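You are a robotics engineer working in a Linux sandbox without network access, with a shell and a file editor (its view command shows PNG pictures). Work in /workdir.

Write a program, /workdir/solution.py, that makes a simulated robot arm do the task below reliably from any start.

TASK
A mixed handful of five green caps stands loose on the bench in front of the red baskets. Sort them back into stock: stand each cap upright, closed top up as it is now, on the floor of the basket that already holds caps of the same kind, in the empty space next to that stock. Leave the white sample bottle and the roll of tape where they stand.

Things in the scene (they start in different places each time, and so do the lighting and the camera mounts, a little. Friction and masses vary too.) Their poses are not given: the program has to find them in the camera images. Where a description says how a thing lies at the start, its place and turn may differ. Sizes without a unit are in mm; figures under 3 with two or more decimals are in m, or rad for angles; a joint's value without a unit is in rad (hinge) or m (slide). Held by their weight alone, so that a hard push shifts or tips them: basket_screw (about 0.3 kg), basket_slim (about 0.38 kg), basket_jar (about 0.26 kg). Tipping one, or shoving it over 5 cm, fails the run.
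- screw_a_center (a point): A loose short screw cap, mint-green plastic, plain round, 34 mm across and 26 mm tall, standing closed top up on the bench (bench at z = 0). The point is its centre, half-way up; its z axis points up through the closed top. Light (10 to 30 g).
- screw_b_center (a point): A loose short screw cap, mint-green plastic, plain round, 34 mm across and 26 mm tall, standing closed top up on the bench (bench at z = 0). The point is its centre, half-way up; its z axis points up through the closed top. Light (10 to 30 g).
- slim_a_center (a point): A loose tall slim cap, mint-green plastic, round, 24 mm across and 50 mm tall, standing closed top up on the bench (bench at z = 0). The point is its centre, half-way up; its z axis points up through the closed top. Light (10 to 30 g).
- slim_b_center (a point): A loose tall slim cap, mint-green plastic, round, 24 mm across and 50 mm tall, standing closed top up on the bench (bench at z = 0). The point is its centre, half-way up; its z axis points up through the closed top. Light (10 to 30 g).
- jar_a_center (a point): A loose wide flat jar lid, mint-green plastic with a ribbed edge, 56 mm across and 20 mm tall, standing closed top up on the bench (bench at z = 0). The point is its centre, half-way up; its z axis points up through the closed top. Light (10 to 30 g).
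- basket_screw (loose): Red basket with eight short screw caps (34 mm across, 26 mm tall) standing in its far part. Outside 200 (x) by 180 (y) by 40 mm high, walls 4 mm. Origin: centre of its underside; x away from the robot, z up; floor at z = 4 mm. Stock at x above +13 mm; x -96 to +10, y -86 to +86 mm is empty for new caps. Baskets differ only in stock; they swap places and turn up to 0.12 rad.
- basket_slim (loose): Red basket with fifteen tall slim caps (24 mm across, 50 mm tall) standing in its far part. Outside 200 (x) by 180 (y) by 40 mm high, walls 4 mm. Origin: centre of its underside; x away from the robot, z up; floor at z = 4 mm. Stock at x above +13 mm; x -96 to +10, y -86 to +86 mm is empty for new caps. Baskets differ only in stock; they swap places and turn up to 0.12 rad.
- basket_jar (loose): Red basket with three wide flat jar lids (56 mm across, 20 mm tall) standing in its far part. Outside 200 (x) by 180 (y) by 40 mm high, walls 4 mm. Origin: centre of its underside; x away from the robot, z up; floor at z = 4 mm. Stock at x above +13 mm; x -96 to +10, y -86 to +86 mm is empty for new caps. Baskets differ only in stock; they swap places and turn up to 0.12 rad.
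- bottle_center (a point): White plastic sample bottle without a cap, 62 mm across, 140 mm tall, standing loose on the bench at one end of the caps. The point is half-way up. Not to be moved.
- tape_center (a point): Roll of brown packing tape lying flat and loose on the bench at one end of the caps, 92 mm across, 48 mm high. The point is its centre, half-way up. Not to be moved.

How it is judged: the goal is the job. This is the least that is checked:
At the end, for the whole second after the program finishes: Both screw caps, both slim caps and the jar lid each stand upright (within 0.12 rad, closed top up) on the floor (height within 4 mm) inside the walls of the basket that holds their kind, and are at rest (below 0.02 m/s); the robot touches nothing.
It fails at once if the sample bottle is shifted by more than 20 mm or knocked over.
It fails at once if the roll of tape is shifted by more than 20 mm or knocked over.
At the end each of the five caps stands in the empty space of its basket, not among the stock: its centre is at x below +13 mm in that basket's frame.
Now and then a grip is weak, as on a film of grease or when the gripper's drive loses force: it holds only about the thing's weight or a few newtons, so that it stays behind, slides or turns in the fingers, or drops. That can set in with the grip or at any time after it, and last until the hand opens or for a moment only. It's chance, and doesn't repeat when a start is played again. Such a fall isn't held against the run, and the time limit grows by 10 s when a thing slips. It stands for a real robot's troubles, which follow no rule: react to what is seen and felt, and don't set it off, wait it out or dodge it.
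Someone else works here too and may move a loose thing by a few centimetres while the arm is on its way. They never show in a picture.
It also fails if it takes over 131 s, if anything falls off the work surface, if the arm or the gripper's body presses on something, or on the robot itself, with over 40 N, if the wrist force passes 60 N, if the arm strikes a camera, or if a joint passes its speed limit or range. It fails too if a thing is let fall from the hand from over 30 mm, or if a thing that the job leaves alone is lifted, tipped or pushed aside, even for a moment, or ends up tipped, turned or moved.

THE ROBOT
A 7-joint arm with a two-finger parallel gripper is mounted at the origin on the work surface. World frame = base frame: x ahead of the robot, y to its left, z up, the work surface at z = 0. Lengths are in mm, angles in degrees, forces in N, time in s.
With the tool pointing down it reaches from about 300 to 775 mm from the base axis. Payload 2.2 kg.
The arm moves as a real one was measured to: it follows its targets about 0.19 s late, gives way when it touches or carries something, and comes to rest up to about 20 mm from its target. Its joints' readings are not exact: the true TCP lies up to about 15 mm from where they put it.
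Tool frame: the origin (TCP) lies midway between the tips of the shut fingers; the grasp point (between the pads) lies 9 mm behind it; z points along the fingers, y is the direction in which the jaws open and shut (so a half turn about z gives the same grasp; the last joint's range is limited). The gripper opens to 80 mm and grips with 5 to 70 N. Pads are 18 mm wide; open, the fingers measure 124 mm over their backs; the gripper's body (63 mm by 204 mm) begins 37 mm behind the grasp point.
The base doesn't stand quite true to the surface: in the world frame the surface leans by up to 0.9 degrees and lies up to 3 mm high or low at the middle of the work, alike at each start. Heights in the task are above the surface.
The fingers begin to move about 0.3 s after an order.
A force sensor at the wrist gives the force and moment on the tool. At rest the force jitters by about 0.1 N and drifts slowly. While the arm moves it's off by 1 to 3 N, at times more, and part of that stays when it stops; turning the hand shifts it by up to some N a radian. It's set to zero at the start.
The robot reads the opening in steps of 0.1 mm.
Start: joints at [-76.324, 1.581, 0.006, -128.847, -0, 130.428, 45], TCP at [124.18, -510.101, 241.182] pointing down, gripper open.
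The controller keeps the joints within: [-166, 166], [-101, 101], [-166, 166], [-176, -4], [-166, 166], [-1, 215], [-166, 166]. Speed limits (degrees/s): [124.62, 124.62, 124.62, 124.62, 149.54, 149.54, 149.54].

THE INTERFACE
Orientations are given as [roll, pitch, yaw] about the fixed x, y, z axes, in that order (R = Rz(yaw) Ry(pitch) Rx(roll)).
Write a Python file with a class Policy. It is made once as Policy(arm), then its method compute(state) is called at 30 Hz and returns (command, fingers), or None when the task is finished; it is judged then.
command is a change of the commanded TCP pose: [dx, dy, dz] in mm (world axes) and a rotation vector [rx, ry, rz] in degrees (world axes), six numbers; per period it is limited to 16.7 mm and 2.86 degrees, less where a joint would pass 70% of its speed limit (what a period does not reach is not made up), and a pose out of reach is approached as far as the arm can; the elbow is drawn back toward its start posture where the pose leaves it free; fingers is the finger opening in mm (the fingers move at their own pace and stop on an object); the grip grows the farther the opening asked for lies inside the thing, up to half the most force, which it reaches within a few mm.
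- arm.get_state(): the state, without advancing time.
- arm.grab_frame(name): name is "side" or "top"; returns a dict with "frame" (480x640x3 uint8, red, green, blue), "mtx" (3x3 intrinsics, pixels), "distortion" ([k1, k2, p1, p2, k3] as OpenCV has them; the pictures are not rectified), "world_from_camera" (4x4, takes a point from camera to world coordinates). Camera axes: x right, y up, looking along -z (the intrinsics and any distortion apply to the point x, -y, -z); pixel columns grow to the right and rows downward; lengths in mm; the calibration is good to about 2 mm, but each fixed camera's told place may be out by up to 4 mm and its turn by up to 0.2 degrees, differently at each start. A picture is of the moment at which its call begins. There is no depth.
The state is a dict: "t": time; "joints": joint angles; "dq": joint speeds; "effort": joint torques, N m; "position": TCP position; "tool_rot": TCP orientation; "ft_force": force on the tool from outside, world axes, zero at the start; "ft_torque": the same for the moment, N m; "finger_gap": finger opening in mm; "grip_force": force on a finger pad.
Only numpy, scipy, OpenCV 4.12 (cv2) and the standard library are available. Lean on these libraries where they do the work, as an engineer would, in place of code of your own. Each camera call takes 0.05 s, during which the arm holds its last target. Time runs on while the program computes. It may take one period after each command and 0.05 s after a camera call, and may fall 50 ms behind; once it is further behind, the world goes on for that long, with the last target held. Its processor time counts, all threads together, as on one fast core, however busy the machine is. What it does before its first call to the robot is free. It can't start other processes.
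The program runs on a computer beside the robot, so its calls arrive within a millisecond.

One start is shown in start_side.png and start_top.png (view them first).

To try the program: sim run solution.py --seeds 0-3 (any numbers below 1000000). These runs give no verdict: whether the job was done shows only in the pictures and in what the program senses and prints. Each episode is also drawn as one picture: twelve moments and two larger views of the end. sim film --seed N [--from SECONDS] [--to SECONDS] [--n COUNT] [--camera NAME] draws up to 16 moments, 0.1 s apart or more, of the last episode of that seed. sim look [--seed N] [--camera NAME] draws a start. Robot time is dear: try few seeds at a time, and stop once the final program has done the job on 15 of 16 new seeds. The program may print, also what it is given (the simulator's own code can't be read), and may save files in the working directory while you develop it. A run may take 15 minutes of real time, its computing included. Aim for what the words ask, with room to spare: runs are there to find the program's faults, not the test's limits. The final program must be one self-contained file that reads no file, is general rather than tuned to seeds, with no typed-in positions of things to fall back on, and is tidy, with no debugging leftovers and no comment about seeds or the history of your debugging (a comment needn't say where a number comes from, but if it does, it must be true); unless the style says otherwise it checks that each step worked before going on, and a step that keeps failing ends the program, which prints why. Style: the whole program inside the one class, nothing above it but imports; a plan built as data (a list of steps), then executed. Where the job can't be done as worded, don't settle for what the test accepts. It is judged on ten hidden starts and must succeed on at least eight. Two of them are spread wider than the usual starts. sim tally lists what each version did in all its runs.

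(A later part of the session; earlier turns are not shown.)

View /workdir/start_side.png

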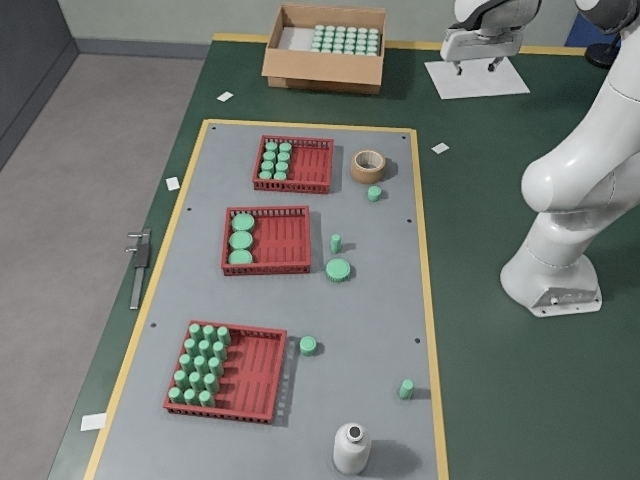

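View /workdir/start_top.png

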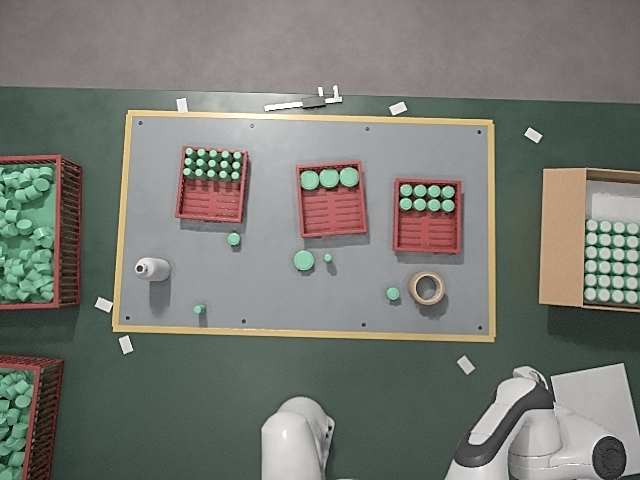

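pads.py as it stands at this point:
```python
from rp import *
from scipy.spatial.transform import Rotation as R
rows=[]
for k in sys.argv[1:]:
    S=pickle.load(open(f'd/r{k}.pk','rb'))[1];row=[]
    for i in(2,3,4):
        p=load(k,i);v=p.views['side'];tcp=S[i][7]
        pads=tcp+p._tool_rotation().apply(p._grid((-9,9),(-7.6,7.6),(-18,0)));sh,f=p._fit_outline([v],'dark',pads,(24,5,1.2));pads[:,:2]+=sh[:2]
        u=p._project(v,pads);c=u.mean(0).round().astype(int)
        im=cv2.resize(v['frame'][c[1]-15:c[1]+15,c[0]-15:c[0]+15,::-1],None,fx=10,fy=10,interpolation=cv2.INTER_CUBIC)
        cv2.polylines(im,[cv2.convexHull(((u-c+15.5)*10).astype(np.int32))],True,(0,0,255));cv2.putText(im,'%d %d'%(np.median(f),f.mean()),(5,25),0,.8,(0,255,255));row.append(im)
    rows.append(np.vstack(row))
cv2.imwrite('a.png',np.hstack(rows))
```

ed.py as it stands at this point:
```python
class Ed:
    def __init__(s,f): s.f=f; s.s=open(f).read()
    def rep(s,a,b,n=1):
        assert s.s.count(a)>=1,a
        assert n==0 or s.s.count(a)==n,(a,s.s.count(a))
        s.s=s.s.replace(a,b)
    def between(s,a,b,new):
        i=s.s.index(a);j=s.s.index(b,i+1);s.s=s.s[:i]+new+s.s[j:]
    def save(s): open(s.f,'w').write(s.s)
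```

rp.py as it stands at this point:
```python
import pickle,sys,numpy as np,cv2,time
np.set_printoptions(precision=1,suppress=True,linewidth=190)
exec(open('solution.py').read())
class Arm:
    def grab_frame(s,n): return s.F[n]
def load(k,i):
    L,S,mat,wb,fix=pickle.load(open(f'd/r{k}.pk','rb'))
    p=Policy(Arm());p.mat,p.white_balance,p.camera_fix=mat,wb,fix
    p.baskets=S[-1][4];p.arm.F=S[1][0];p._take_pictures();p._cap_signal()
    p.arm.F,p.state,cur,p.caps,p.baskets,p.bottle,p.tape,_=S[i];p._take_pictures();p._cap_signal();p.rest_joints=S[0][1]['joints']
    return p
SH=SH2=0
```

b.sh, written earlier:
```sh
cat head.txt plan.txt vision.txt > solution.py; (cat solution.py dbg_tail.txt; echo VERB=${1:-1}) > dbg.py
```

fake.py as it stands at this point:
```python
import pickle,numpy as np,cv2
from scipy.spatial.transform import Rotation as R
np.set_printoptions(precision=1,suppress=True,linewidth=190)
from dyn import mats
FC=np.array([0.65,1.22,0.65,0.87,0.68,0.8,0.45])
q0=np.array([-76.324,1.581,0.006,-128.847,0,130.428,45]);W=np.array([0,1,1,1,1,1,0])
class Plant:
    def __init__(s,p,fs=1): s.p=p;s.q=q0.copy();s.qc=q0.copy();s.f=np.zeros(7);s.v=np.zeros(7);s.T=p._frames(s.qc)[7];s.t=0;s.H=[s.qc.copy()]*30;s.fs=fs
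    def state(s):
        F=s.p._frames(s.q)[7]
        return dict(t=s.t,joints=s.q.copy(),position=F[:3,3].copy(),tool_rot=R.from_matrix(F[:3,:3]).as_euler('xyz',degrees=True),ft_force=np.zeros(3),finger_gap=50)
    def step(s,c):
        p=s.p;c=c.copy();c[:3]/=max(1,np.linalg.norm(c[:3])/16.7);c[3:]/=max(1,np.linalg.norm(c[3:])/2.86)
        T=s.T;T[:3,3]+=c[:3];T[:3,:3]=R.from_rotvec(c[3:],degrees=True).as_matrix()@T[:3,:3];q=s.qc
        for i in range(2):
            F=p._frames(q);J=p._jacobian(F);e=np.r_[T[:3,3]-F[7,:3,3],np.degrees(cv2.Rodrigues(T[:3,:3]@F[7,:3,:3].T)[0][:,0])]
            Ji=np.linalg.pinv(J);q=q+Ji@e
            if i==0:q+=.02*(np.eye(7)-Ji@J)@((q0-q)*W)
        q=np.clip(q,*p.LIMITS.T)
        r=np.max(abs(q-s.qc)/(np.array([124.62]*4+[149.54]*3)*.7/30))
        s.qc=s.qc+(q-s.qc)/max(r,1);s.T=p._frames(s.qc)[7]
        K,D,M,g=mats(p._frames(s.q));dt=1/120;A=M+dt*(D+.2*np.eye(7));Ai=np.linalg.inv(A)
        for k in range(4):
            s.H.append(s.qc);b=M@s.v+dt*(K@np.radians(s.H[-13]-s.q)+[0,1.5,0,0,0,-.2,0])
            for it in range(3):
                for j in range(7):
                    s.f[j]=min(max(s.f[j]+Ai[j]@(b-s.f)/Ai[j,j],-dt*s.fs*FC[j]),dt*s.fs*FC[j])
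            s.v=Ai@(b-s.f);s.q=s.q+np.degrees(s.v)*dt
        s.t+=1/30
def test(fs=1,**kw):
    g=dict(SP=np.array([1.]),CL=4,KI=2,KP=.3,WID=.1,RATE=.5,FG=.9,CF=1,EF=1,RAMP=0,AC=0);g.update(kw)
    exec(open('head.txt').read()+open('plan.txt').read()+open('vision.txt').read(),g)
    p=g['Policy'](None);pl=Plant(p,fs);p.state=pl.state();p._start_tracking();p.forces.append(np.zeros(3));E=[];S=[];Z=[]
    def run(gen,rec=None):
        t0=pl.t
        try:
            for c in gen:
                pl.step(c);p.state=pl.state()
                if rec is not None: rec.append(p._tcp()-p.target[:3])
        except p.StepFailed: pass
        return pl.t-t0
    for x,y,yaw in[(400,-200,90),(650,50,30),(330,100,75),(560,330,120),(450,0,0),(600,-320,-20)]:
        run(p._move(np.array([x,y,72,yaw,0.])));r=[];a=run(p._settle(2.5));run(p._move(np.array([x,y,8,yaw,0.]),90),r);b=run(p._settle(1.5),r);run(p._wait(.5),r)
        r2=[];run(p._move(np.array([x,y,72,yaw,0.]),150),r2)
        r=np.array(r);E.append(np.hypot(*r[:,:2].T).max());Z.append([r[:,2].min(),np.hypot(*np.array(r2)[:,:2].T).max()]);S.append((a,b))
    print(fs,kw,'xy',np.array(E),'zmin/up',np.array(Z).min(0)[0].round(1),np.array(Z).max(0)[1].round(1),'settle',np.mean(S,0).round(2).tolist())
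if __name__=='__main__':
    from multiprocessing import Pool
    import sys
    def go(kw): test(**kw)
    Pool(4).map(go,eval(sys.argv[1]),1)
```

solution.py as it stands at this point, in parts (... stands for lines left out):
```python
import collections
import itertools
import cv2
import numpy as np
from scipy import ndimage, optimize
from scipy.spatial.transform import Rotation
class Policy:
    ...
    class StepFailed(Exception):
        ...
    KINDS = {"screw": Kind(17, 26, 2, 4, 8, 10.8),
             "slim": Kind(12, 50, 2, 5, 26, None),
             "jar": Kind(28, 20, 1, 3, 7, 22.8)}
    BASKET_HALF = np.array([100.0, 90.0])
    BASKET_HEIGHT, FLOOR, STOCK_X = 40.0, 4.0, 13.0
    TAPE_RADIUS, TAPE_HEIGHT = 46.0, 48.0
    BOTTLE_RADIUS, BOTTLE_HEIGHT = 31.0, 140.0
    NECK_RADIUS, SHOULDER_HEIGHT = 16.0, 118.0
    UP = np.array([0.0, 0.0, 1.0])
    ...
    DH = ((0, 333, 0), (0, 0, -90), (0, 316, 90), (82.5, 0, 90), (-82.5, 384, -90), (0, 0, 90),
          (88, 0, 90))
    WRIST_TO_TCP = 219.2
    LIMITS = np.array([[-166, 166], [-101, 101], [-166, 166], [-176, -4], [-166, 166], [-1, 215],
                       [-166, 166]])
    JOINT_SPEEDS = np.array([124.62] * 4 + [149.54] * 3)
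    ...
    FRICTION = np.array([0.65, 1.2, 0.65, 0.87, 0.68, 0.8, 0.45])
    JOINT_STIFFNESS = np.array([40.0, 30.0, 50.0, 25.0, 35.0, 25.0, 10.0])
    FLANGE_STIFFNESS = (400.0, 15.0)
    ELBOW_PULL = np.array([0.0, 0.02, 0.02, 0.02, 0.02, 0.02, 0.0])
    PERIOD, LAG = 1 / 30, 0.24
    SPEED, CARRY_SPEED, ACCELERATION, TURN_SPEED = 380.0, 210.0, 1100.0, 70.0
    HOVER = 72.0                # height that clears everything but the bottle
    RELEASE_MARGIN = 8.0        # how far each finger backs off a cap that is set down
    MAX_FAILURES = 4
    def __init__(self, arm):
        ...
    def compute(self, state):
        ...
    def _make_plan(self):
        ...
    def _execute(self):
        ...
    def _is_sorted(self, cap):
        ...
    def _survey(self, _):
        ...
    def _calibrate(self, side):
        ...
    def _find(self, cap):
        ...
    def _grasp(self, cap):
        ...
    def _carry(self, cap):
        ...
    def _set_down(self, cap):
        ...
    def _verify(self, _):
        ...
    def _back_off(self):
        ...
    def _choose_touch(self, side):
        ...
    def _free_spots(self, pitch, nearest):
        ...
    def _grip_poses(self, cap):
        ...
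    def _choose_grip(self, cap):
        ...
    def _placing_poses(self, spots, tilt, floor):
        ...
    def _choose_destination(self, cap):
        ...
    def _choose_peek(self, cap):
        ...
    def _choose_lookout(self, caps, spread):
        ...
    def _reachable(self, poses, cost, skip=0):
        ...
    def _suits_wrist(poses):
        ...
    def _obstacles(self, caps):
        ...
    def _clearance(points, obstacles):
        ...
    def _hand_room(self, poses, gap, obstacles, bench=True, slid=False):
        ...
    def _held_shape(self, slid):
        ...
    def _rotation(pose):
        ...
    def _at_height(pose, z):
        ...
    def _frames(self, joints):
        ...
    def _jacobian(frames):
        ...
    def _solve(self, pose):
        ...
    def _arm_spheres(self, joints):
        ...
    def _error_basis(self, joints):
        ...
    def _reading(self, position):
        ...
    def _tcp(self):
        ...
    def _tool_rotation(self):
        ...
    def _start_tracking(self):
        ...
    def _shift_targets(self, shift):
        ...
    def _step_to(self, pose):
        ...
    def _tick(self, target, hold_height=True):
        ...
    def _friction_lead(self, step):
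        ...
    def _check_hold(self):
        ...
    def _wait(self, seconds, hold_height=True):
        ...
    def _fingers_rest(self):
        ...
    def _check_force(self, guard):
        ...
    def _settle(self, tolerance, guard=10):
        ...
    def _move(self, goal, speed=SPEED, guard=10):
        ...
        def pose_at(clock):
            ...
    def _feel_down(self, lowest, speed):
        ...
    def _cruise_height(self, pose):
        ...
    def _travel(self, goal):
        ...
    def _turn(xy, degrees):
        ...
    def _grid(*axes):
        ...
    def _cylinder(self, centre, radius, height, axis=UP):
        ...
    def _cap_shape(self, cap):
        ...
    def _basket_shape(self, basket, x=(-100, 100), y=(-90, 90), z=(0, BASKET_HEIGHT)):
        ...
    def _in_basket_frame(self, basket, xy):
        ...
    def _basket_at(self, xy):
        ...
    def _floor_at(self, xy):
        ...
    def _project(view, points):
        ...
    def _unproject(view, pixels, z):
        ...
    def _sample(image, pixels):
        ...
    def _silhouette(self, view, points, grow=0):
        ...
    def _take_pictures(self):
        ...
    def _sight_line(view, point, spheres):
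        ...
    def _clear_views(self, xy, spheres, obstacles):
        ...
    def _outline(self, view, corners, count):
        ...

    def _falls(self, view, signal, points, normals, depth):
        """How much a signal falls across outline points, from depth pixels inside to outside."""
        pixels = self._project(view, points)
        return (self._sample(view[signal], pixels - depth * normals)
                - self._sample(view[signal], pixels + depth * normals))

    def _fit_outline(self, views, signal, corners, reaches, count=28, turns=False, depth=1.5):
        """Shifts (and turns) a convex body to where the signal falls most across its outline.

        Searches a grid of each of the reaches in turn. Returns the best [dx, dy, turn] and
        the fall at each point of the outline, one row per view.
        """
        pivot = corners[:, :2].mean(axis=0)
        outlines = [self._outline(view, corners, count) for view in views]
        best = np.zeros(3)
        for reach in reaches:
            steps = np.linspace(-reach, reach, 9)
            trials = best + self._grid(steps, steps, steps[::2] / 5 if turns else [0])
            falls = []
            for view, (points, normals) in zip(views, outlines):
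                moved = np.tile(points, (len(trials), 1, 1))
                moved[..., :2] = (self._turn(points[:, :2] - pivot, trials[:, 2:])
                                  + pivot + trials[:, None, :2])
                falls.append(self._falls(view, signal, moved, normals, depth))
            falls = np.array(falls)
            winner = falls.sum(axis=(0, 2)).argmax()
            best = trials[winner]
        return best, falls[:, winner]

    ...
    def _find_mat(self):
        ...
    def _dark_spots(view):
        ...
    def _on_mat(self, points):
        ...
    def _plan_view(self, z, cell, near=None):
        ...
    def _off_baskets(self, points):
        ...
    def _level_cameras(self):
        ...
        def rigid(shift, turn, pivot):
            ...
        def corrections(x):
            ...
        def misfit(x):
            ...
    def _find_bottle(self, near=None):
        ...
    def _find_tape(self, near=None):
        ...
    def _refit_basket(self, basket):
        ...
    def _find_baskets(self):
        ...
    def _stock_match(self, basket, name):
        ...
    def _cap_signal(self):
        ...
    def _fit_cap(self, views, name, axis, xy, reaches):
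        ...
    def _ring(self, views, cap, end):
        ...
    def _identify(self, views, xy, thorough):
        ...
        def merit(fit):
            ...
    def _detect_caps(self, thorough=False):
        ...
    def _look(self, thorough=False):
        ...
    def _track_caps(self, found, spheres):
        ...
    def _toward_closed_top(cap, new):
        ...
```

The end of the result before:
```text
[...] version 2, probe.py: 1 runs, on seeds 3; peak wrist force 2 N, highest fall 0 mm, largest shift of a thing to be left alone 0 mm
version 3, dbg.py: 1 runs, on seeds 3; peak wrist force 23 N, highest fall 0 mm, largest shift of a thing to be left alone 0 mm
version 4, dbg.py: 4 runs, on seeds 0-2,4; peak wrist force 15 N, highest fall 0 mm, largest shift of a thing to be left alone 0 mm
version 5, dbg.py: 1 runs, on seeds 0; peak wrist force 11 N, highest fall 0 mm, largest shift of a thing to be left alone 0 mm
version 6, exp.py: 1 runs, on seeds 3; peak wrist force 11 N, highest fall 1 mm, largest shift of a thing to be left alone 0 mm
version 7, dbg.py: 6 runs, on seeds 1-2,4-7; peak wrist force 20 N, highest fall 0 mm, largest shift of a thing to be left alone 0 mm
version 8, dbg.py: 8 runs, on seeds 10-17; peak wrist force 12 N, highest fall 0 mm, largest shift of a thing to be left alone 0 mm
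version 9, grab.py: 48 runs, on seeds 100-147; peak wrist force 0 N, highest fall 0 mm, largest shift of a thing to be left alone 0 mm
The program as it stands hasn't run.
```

```bash
cd /workdir; sed -n 295,482p solution.py
```

```bash
cd /workdir; python3 pads.py 393_58 401_29 388_44 417_44 412_38 386_31; cat dbg_tail.txt; ls d | grep ^r
```

View /workdir/a.png

```text
        middle = np.mean([cap["centre"] for cap in self.caps], axis=0)
        ys = [cap["centre"][1] for cap in self.caps] + [b[1] for b in self.baskets.values()]
        wish = np.array([middle[0], 0.75 * (min(ys) if side < 0 else max(ys)) * abs(side)])
        spots = self._free_spots(15, 340)
        sight = self.views["side"]["pose"][:3, 3] - np.c_[spots, np.zeros(len(spots))]
        elevation = np.degrees(np.arctan2(sight[:, 2], np.hypot(sight[:, 0], sight[:, 1])))
        poses = np.c_[spots, np.zeros(len(spots)), np.degrees(np.arctan2(sight[:, 1], sight[:, 0])),
                      np.minimum(50 - elevation, 0)]
        obstacles = self._obstacles(self.caps)
        obstacles[:, 6] += 15
        obstacles[-len(self.caps):, 5] += 25    # someone may move a cap meanwhile
        room = self._hand_room(poses, 0, obstacles, bench=False)
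        ahead = poses[:, None, :3] + sight[:, None] * np.linspace(-0.03, 0.12, 12)[:, None]
        ahead[..., 2] = np.maximum(ahead[..., 2], 0)
        room = np.minimum(room, self._clearance(ahead, obstacles) - 10)
        cost = np.linalg.norm(spots - wish, axis=1) - 12 * np.minimum(room, 25)
        return self._reachable(poses, cost, skip=3 * self.failures["_calibrate", side])[1]

    def _free_spots(self, pitch, nearest):
        """A grid of places on the mat, outside the baskets and at a comfortable reach."""
        low, high = self.mat.min(axis=0), self.mat.max(axis=0)
        spots = self._grid(np.arange(low[0], high[0], pitch), np.arange(low[1], high[1], pitch))
        reach = np.linalg.norm(spots, axis=1)
        spots = spots[(reach > nearest) & (reach < 600)]
        return spots[(self._on_mat(spots) > 90) & self._off_baskets(spots)]

    def _grip_poses(self, cap):
        """The ways to grip a cap: poses, the cap's attitude in the jaws' plane, and costs."""
        kind, axis = self.KINDS[cap["kind"]], cap["axis"]
        shift = kind.grip_z + 9 - kind.height / 2
        if abs(axis[2]) > 0.9:
            point = cap["centre"] + shift * self.UP
            tilts = (0, -10, 10, -20, 20) if axis[2] > 0 else (0, -45, 45)
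            ways = self._grid(np.arange(-180, 270, 15), tilts)
            attitude = np.where(axis[2] > 0, 0, np.copysign(180, ways[:, 1]))
        else:
            point = cap["centre"] + shift * axis + max(15.5 - kind.radius, 0) * self.UP
            heading = np.degrees(np.arctan2(axis[1], axis[0]))
            ways = np.array([(heading + 180 * half, tilt * (-1) ** half)
                             for half in (-2, -1, 0, 1, 2) for tilt in (45, 0)])
            attitude = 90 * np.round(np.cos(np.radians(ways[:, 0] - heading)))
        poses = np.c_[np.tile(point, (len(ways), 1)), ways]
        poses[:, :3] += self._rotation(poses).apply([0, 0, 9])
        lean = np.abs(poses[:, 4])
        return poses, attitude, 0.3 * lean if axis[2] > 0.9 else 6.0 * (lean == 0)

    def _choose_grip(self, cap):
        """The grip with the most room round the hand and the least turning."""
        poses, attitude, cost = self._grip_poses(cap)
        obstacles = self._obstacles([other for other in self.caps if other is not cap])
        radius = self.KINDS[cap["kind"]].radius
        margins = np.minimum([14, 10, 7], 40 - radius)
        rooms = np.array([self._hand_room(poses, 2 * (radius + m), obstacles) for m in margins])
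        merit = np.minimum(rooms, margins[:, None] + 2) + 0.1 * np.minimum(rooms, 30)
        cost = cost - merit.max(axis=0) + 0.012 * np.abs(poses[:, 3] - self.target[3])
        cost += 0.5 * np.abs(np.cos(np.radians(poses[:, 3]))) * (cap["axis"][2] > 0.9)
        index, pose = self._reachable(poses, cost)
        best = merit[:, index].argmax()
        return {"pose": pose, "attitude": attitude[index], "room": rooms[best, index],
                "gap": 2.0 * (radius + margins[best])}

    def _placing_poses(self, spots, tilt, floor):
        """Poses at every yaw that put the held cap down on each of the spots."""
        cap, yaws = self.hold["cap"], np.arange(-180, 270, 15)
        kind = self.KINDS[cap["kind"]]
        poses = np.zeros((len(spots) * len(yaws), 5))
        poses[:, :2] = np.repeat(spots, len(yaws), axis=0)
        poses[:, 3], poses[:, 4] = np.tile(yaws, len(spots)), tilt
        poses = poses[self._suits_wrist(poses)]
        turn = self._rotation(poses)
        standing = abs(turn[0].apply(self.hold["axis"])[2]) > 0.9
        poses[:, 2] = floor + (kind.height / 2 if standing else kind.radius)
        places = poses[:, :2].copy()
        poses[:, :3] -= turn.apply(self.hold["centre"])
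        return poses, places

    def _choose_destination(self, cap):
        """Where to put the held cap: in its basket, or on the bench if it needs a new grip."""
        kind, basket = self.KINDS[cap["kind"]], self.baskets[cap["kind"]]
        obstacles = self._obstacles([other for other in self.caps if other is not cap])
        gap, tilt = self.open_gap, self.hold["tilt"]
        if self.hold["attitude"] == 0:
            local = self._grid(np.arange(-64, -19, 11), np.arange(-48, 49, 12))
            poses, places = self._placing_poses(basket[:2] + self._turn(local, basket[2]), tilt,
                                                self.FLOOR)
            room = self._hand_room(poses, gap, obstacles)
            local = np.abs(self._in_basket_frame(basket, places) - [-42, 0])
            cost = (0.12 * np.hypot(local[:, 0], local[:, 1] - 36 * (kind.count > 1))
                    + 0.012 * np.abs(poses[:, 3] - self.target[3]) - np.minimum(room, 14)
                    + 0.1 * np.maximum(np.hypot(*places.T) - 730, 0))
            index, pose = self._reachable(poses, cost)
            if room[index] > (5 if tilt else 2):
                return pose
        elif tilt:
            tilt = -tilt
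        poses, places = self._placing_poses(self._free_spots(35, 400), tilt, 0)
        room = self._hand_room(poses, gap, obstacles)
        cost = (0.01 * np.linalg.norm(places - self.target[:2], axis=1)
                + 0.01 * np.abs(poses[:, 3] - self.target[3]))
        axes = self._rotation(poses).apply(self.hold["axis"])
        if abs(axes[0, 2]) < 0.5:
            # It will lie: its closed end must point away from the base, and leave room to lean.
            heading = np.degrees(np.arctan2(axes[:, 1], axes[:, 0]))
            regrips = np.c_[places, np.full(len(places), 9), heading, np.full(len(places), 45)]
            room = np.minimum(room, self._hand_room(regrips, gap, obstacles))
            cost -= 12 * np.minimum((axes[:, :2] * places).sum(axis=1) / np.hypot(*places.T), 0.3)
        return self._reachable(poses, cost - np.minimum(room, 20))[1]

    def _choose_peek(self, cap):
        """The pose nearest to the grip from which a camera sees the cap past the arm."""
        above = self._at_height(self.grip["pose"], self.HOVER)
        offsets = self._grid((-60, 0, 60), (0, -60, -120, -200, 120, 200, 280), (0, 50, 110))
        poses = above + np.c_[offsets, np.zeros((len(offsets), 2))]
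        cost = np.linalg.norm(offsets, axis=1) + 0.5 * np.linalg.norm(
            poses[:, :3] - self.target[:3], axis=1)
        obstacles = self._obstacles([other for other in self.caps if other is not cap])
        room = self._hand_room(poses, self.fingers, obstacles)
        usable = room >= min(room[~offsets.any(axis=1)][0], 20)
        for pose in poses[usable][np.argsort(cost[usable])]:
            joints = self._solve(pose)
            if joints is not None and self._clear_views(cap["centre"], self._arm_spheres(joints),
                                                        obstacles):
                return pose
        return self._choose_lookout([cap], 0)

    def _choose_lookout(self, caps, spread):
        """A nearby high pose from which both cameras see the most of the caps' surroundings."""
        spots = self._turn([340, 0], np.arange(-75, 76, 15))
        bearing = np.degrees(np.arctan2(spots[:, 1], spots[:, 0]))
        yaw = np.clip(self.target[3], bearing - 90, bearing + 180)
        poses = np.c_[spots, np.full(len(spots), 190.0), yaw, np.zeros(len(spots))]
        around = spread * np.array([[0, 0], [1, 1], [1, -1], [-1, 1], [-1, -1]])
        places = np.unique(np.vstack([cap["centre"][:2] + around for cap in caps]), axis=0)
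        cost = np.linalg.norm(spots - self.target[:2], axis=1) / 1000
        for i, joints in enumerate(map(self._solve, poses)):
            if joints is not None:
                spheres = self._arm_spheres(joints)
                cost[i] -= sum(weight for xy in places for name, weight in (("top", 3), ("side", 1))
                               if self._sight_line(self.views[name], np.r_[xy, 20], spheres)[1] > 40)
        return self._reachable(poses, cost)[1]

    def _reachable(self, poses, cost, skip=0):
        """The index and pose of the cheapest of the poses that the arm can take."""
        order = np.argsort(cost)
        for index in order[self._suits_wrist(poses[order])][skip:skip + 60]:
            if self._solve(poses[index]) is not None:
                return index, poses[index]
        raise self.StepFailed("no pose for it is within reach")

    @staticmethod
    def _suits_wrist(poses):
        """Which poses keep the last joint off its stops and do not lean far toward the base."""
        twist = poses[:, 3] - np.degrees(np.arctan2(poses[:, 1], poses[:, 0]))
        return (twist > -100) & (twist < 190) & (poses[:, 4] * np.cos(np.radians(twist)) > -14)

    # ------------------------------------------------------------------ clearances

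    def _obstacles(self, caps):
        """Everything on the bench as upright rounded boxes.

        A row is x, y, turn, half length, half width, corner radius, height.
        """
        rows = [[*self.tape, 0, 0, 0, self.TAPE_RADIUS, self.TAPE_HEIGHT],
                [*self.bottle, 0, 0, 0, self.BOTTLE_RADIUS, self.SHOULDER_HEIGHT],
                [*self.bottle, 0, 0, 0, self.NECK_RADIUS, self.BOTTLE_HEIGHT]]
        for name, basket in self.baskets.items():
            parts = [(x, 0, 4, 90, self.BASKET_HEIGHT) for x in (-96, 96)]
            parts += [(0, y, 100, 4, self.BASKET_HEIGHT) for y in (-86, 86)]
            parts.append((55, 0, 55 - self.STOCK_X, 86, self.FLOOR + self.KINDS[name].height))
            rows += [[*(basket[:2] + self._turn([x, y], basket[2])), basket[2], dx, dy, 0, height]
                     for x, y, dx, dy, height in parts]
        for cap in caps:
            shape = self._cap_shape(cap) - cap["centre"]
            rows.append([*cap["centre"][:2], 0, 0, 0, np.hypot(*shape[:, :2].T).max(),
                         cap["centre"][2] + shape[:, 2].max()])
        return np.array(rows, float)

    @staticmethod
    def _clearance(points, obstacles):
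        """The least distance from each set of points to the obstacles; height counts double."""
        x, y, z = np.moveaxis(points.astype(np.float32), -1, 0)
        least = np.full(x.shape[:-1], 100.0)
        reach = (x.min() - 60, x.max() + 60), (y.min() - 60, y.max() + 60), z.min() - 30
        for cx, cy, turn, dx, dy, radius, height in obstacles.tolist():
            size = max(dx, dy) + radius
            if (height < reach[2] or not reach[0][0] - size < cx < reach[0][1] + size
                    or not reach[1][0] - size < cy < reach[1][1] + size):
                continue
```

```text

import pickle as _pk, time as _time
_Base=Policy
np.set_printoptions(precision=1,suppress=True,linewidth=170)
class Policy(_Base):
    def __init__(s,arm):
        s.L=[];s.S=[];s.cur=''
        for n in('_survey','_calibrate','_find','_grasp','_carry','_set_down','_verify'):
            setattr(s,n,s._wrap(n))
        super().__init__(arm)
    def _wrap(s,n):
        f=getattr(_Base,n)
        def g(a):
            s.cur=n; t0=s.state['t']
            if n=='_calibrate': old=s.arm_error.copy()
            r=yield from f(s,a)
            x=''
            if n=='_survey': x=f"bottle {s.bottle} "+' '.join(f"{c['name']}{c['centre'][:2]}" for c in s.caps)
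            if n=='_calibrate': B,e=s.arm_evidence[-1]; x=f'{s.target} err {np.array(e)} pred {B@old} fit {B@s.arm_error}'
            if n=='_find': x=f"{a['centre']} {a['axis']} {s.grip['pose'][2:]} room {s.grip['room']:.0f} gap {s.grip['gap']} peek {s.target[:3]-s.grip['pose'][:3]}"
            if n=='_grasp': x=f"err {s._tcp()-s.target[:3]} gap {s.state['finger_gap']:.1f} F {s.state['grip_force']:.0f}"
            if n=='_carry': x=f"{s.destination}"
            if n=='_set_down': x=f"felt {s.felt}"; a['exp']=a['centre'].copy()
            if n=='_verify': x=' '.join(f"{c['name']}{s._in_basket_frame(s.baskets[c['kind']],c['centre'])}d{(c['centre']-c.get('exp',0))[:2]}" for c in s.caps)
            if VERB or n in('_survey','_verify'): print(f"{t0:.1f}-{s.state['t']:.1f} {n} {a['name'] if isinstance(a,dict) else ''} {x}")
            return r
        g.__name__=n
        return g
    def _feel_down(s,*a,**k):
        r=yield from super()._feel_down(*a,**k)
        s.felt=(r is not None,(s._tcp()-s.destination[:3]) if s.destination is not None else 0)
        return r
    def _take_pictures(s):
        super()._take_pictures()
        s.S.append(({n:{k:v[k] for k in('frame','mtx','distortion','world_from_camera','pose')} for n,v in s.views.items()},s.state,s.cur,[dict(c) for c in s.caps],dict(s.baskets),s.bottle,s.tape,s._tcp()))
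    def compute(s,st):
        try: c=super().compute(st)
        except Exception:
            import traceback; print(traceback.format_exc()); c=None
        if c is not None: s.L.append(np.r_[st['t'],s.target,s._tcp(),st['ft_force'],st['finger_gap'],st['grip_force'],st['joints'],np.zeros(6),c[0]])
        if c is None or 130.5<st['t']<130.55:
            k='%d_%d'%tuple(abs(s.views['top']['world_from_camera'][:2,3]))
            print('log',k); _pk.dump((np.array(s.L),s.S,s.mat,s.white_balance,s.camera_fix),open(f'/workdir/d/r{k}.pk','wb'))
        return c
r378_45.pk
r381_36.pk
r382_49.pk
r386_31.pk
r388_44.pk
r390_24.pk
r391_18.pk
r393_58.pk
r396_46.pk
r401_29.pk
r404_35.pk
r412_38.pk
r414_39.pk
r417_44.pk
r418_50.pk
r419_25.pk
rexp1.pk
```

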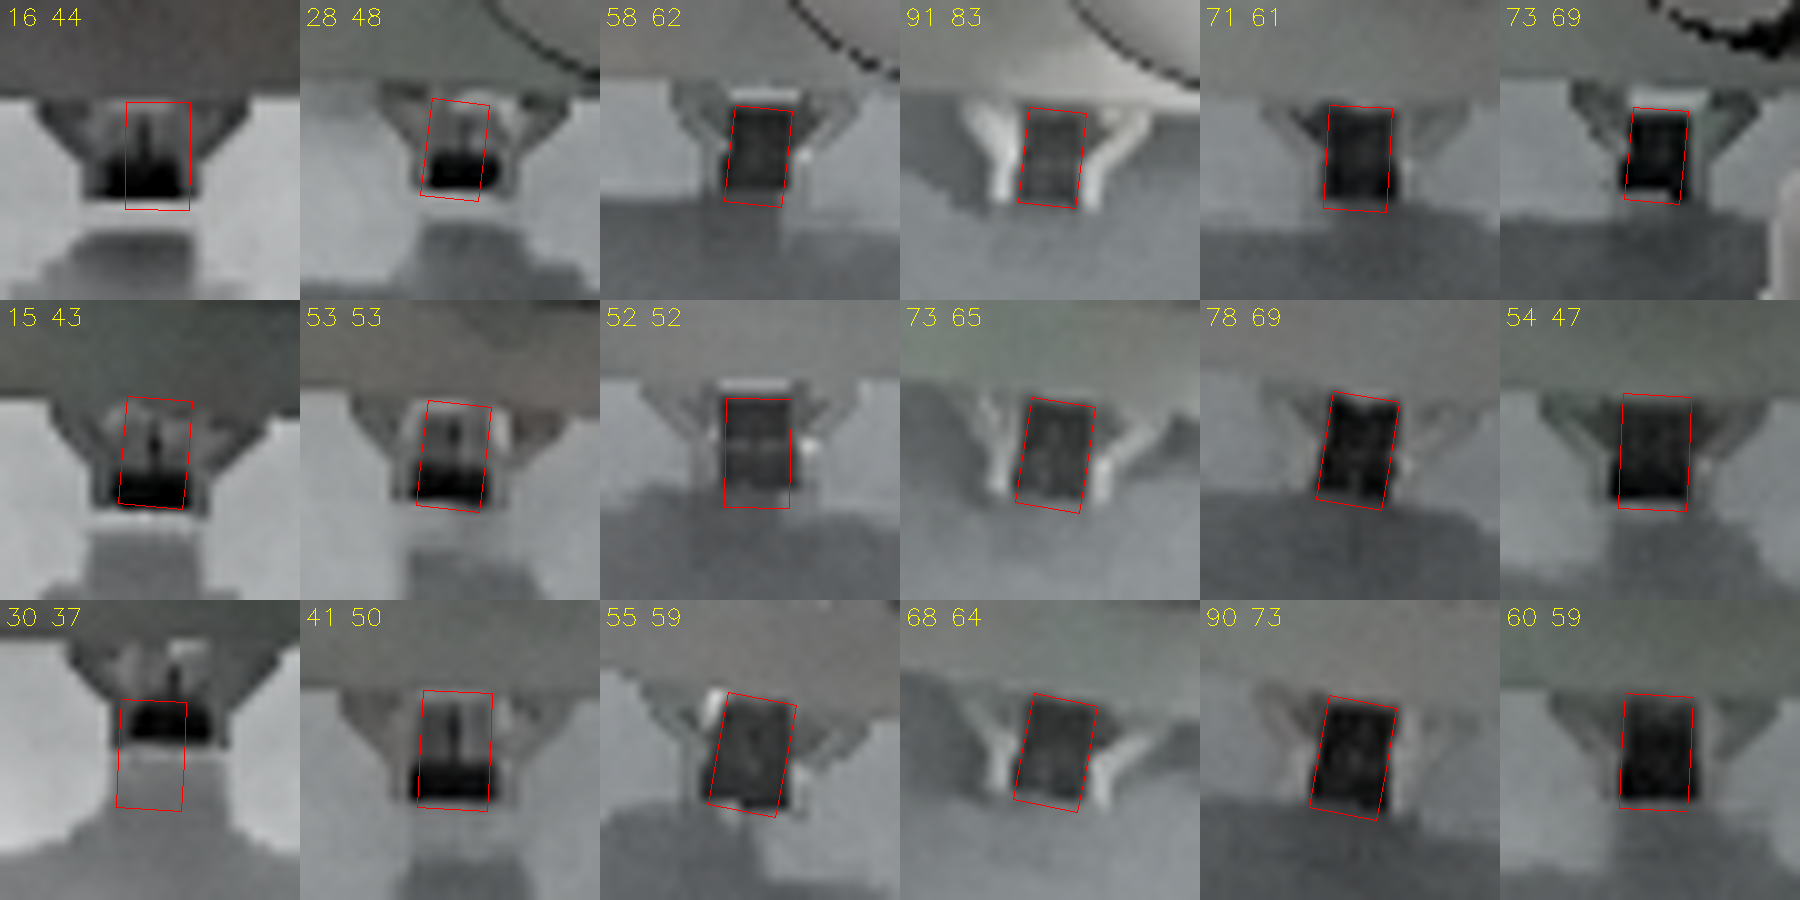

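```bash
cd /workdir; python3 - <<'E'
from ed import Ed
e=Ed('vision.txt')
e.rep('''    def _fit_outline(self, views, signal, corners, reaches, count=28, turns=False, depth=1.5):''','''    def _fit_outline(self, views, signal, corners, reaches, count=28, turns=False, depth=1.5,
                     open_top=False):''')
e.rep('''        Searches a grid of each of the reaches in turn. Returns the best [dx, dy, turn] and
        the fall at each point of the outline, one row per view.
''','''        Searches a grid of each of the reaches in turn; open_top leaves out the outline's upper
        edge. Returns the best [dx, dy, turn] and the fall at each point of the outline, one
        row per view.
''')
e.rep('''        best = np.zeros(3)
''','''        if open_top:
            outlines = [(points[normals[:, 1] > -0.5], normals[normals[:, 1] > -0.5])
                        for points, normals in outlines]
        best = np.zeros(3)
''')
e.save()
E
sh b.sh 0
cat > pads.py <<'E'
from rp import *
rows=[]
for k in sys.argv[1:]:
    S=pickle.load(open(f'd/r{k}.pk','rb'))[1];row=[]
    for i in(2,3,4):
        p=load(k,i);v=p.views['side'];tcp=S[i][7]
        v['black']=-100*np.log(275-v['dark'])
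        pads=tcp+p._tool_rotation().apply(p._grid((-9,9),(-8,8),(-18,-1)));sh,f=p._fit_outline([v],'black',pads,(24,7,1.5),open_top=True);pads[:,:2]+=sh[:2]
        u=p._project(v,pads);c=u.mean(0).round().astype(int)
        im=cv2.resize(v['frame'][c[1]-15:c[1]+15,c[0]-15:c[0]+15,::-1],None,fx=8,fy=8,interpolation=cv2.INTER_CUBIC)
        cv2.polylines(im,[cv2.convexHull(((u-c+15.5)*8).astype(np.int32))],True,(0,0,255));cv2.putText(im,'%d %d %.0f %.0f'%(np.median(f),f.mean(),*sh[:2]),(5,25),0,.8,(0,255,255));row.append(im)
    rows.append(np.vstack(row))
n=len(rows)//2
cv2.imwrite('a.png',np.vstack([np.hstack(rows[:n]),np.hstack(rows[n:])]))
E
python3 pads.py 393_58 401_29 388_44 417_44 412_38 386_31 419_25 381_36 391_18 382_49 390_24 418_50 378_45 396_46
```

View /workdir/a.png

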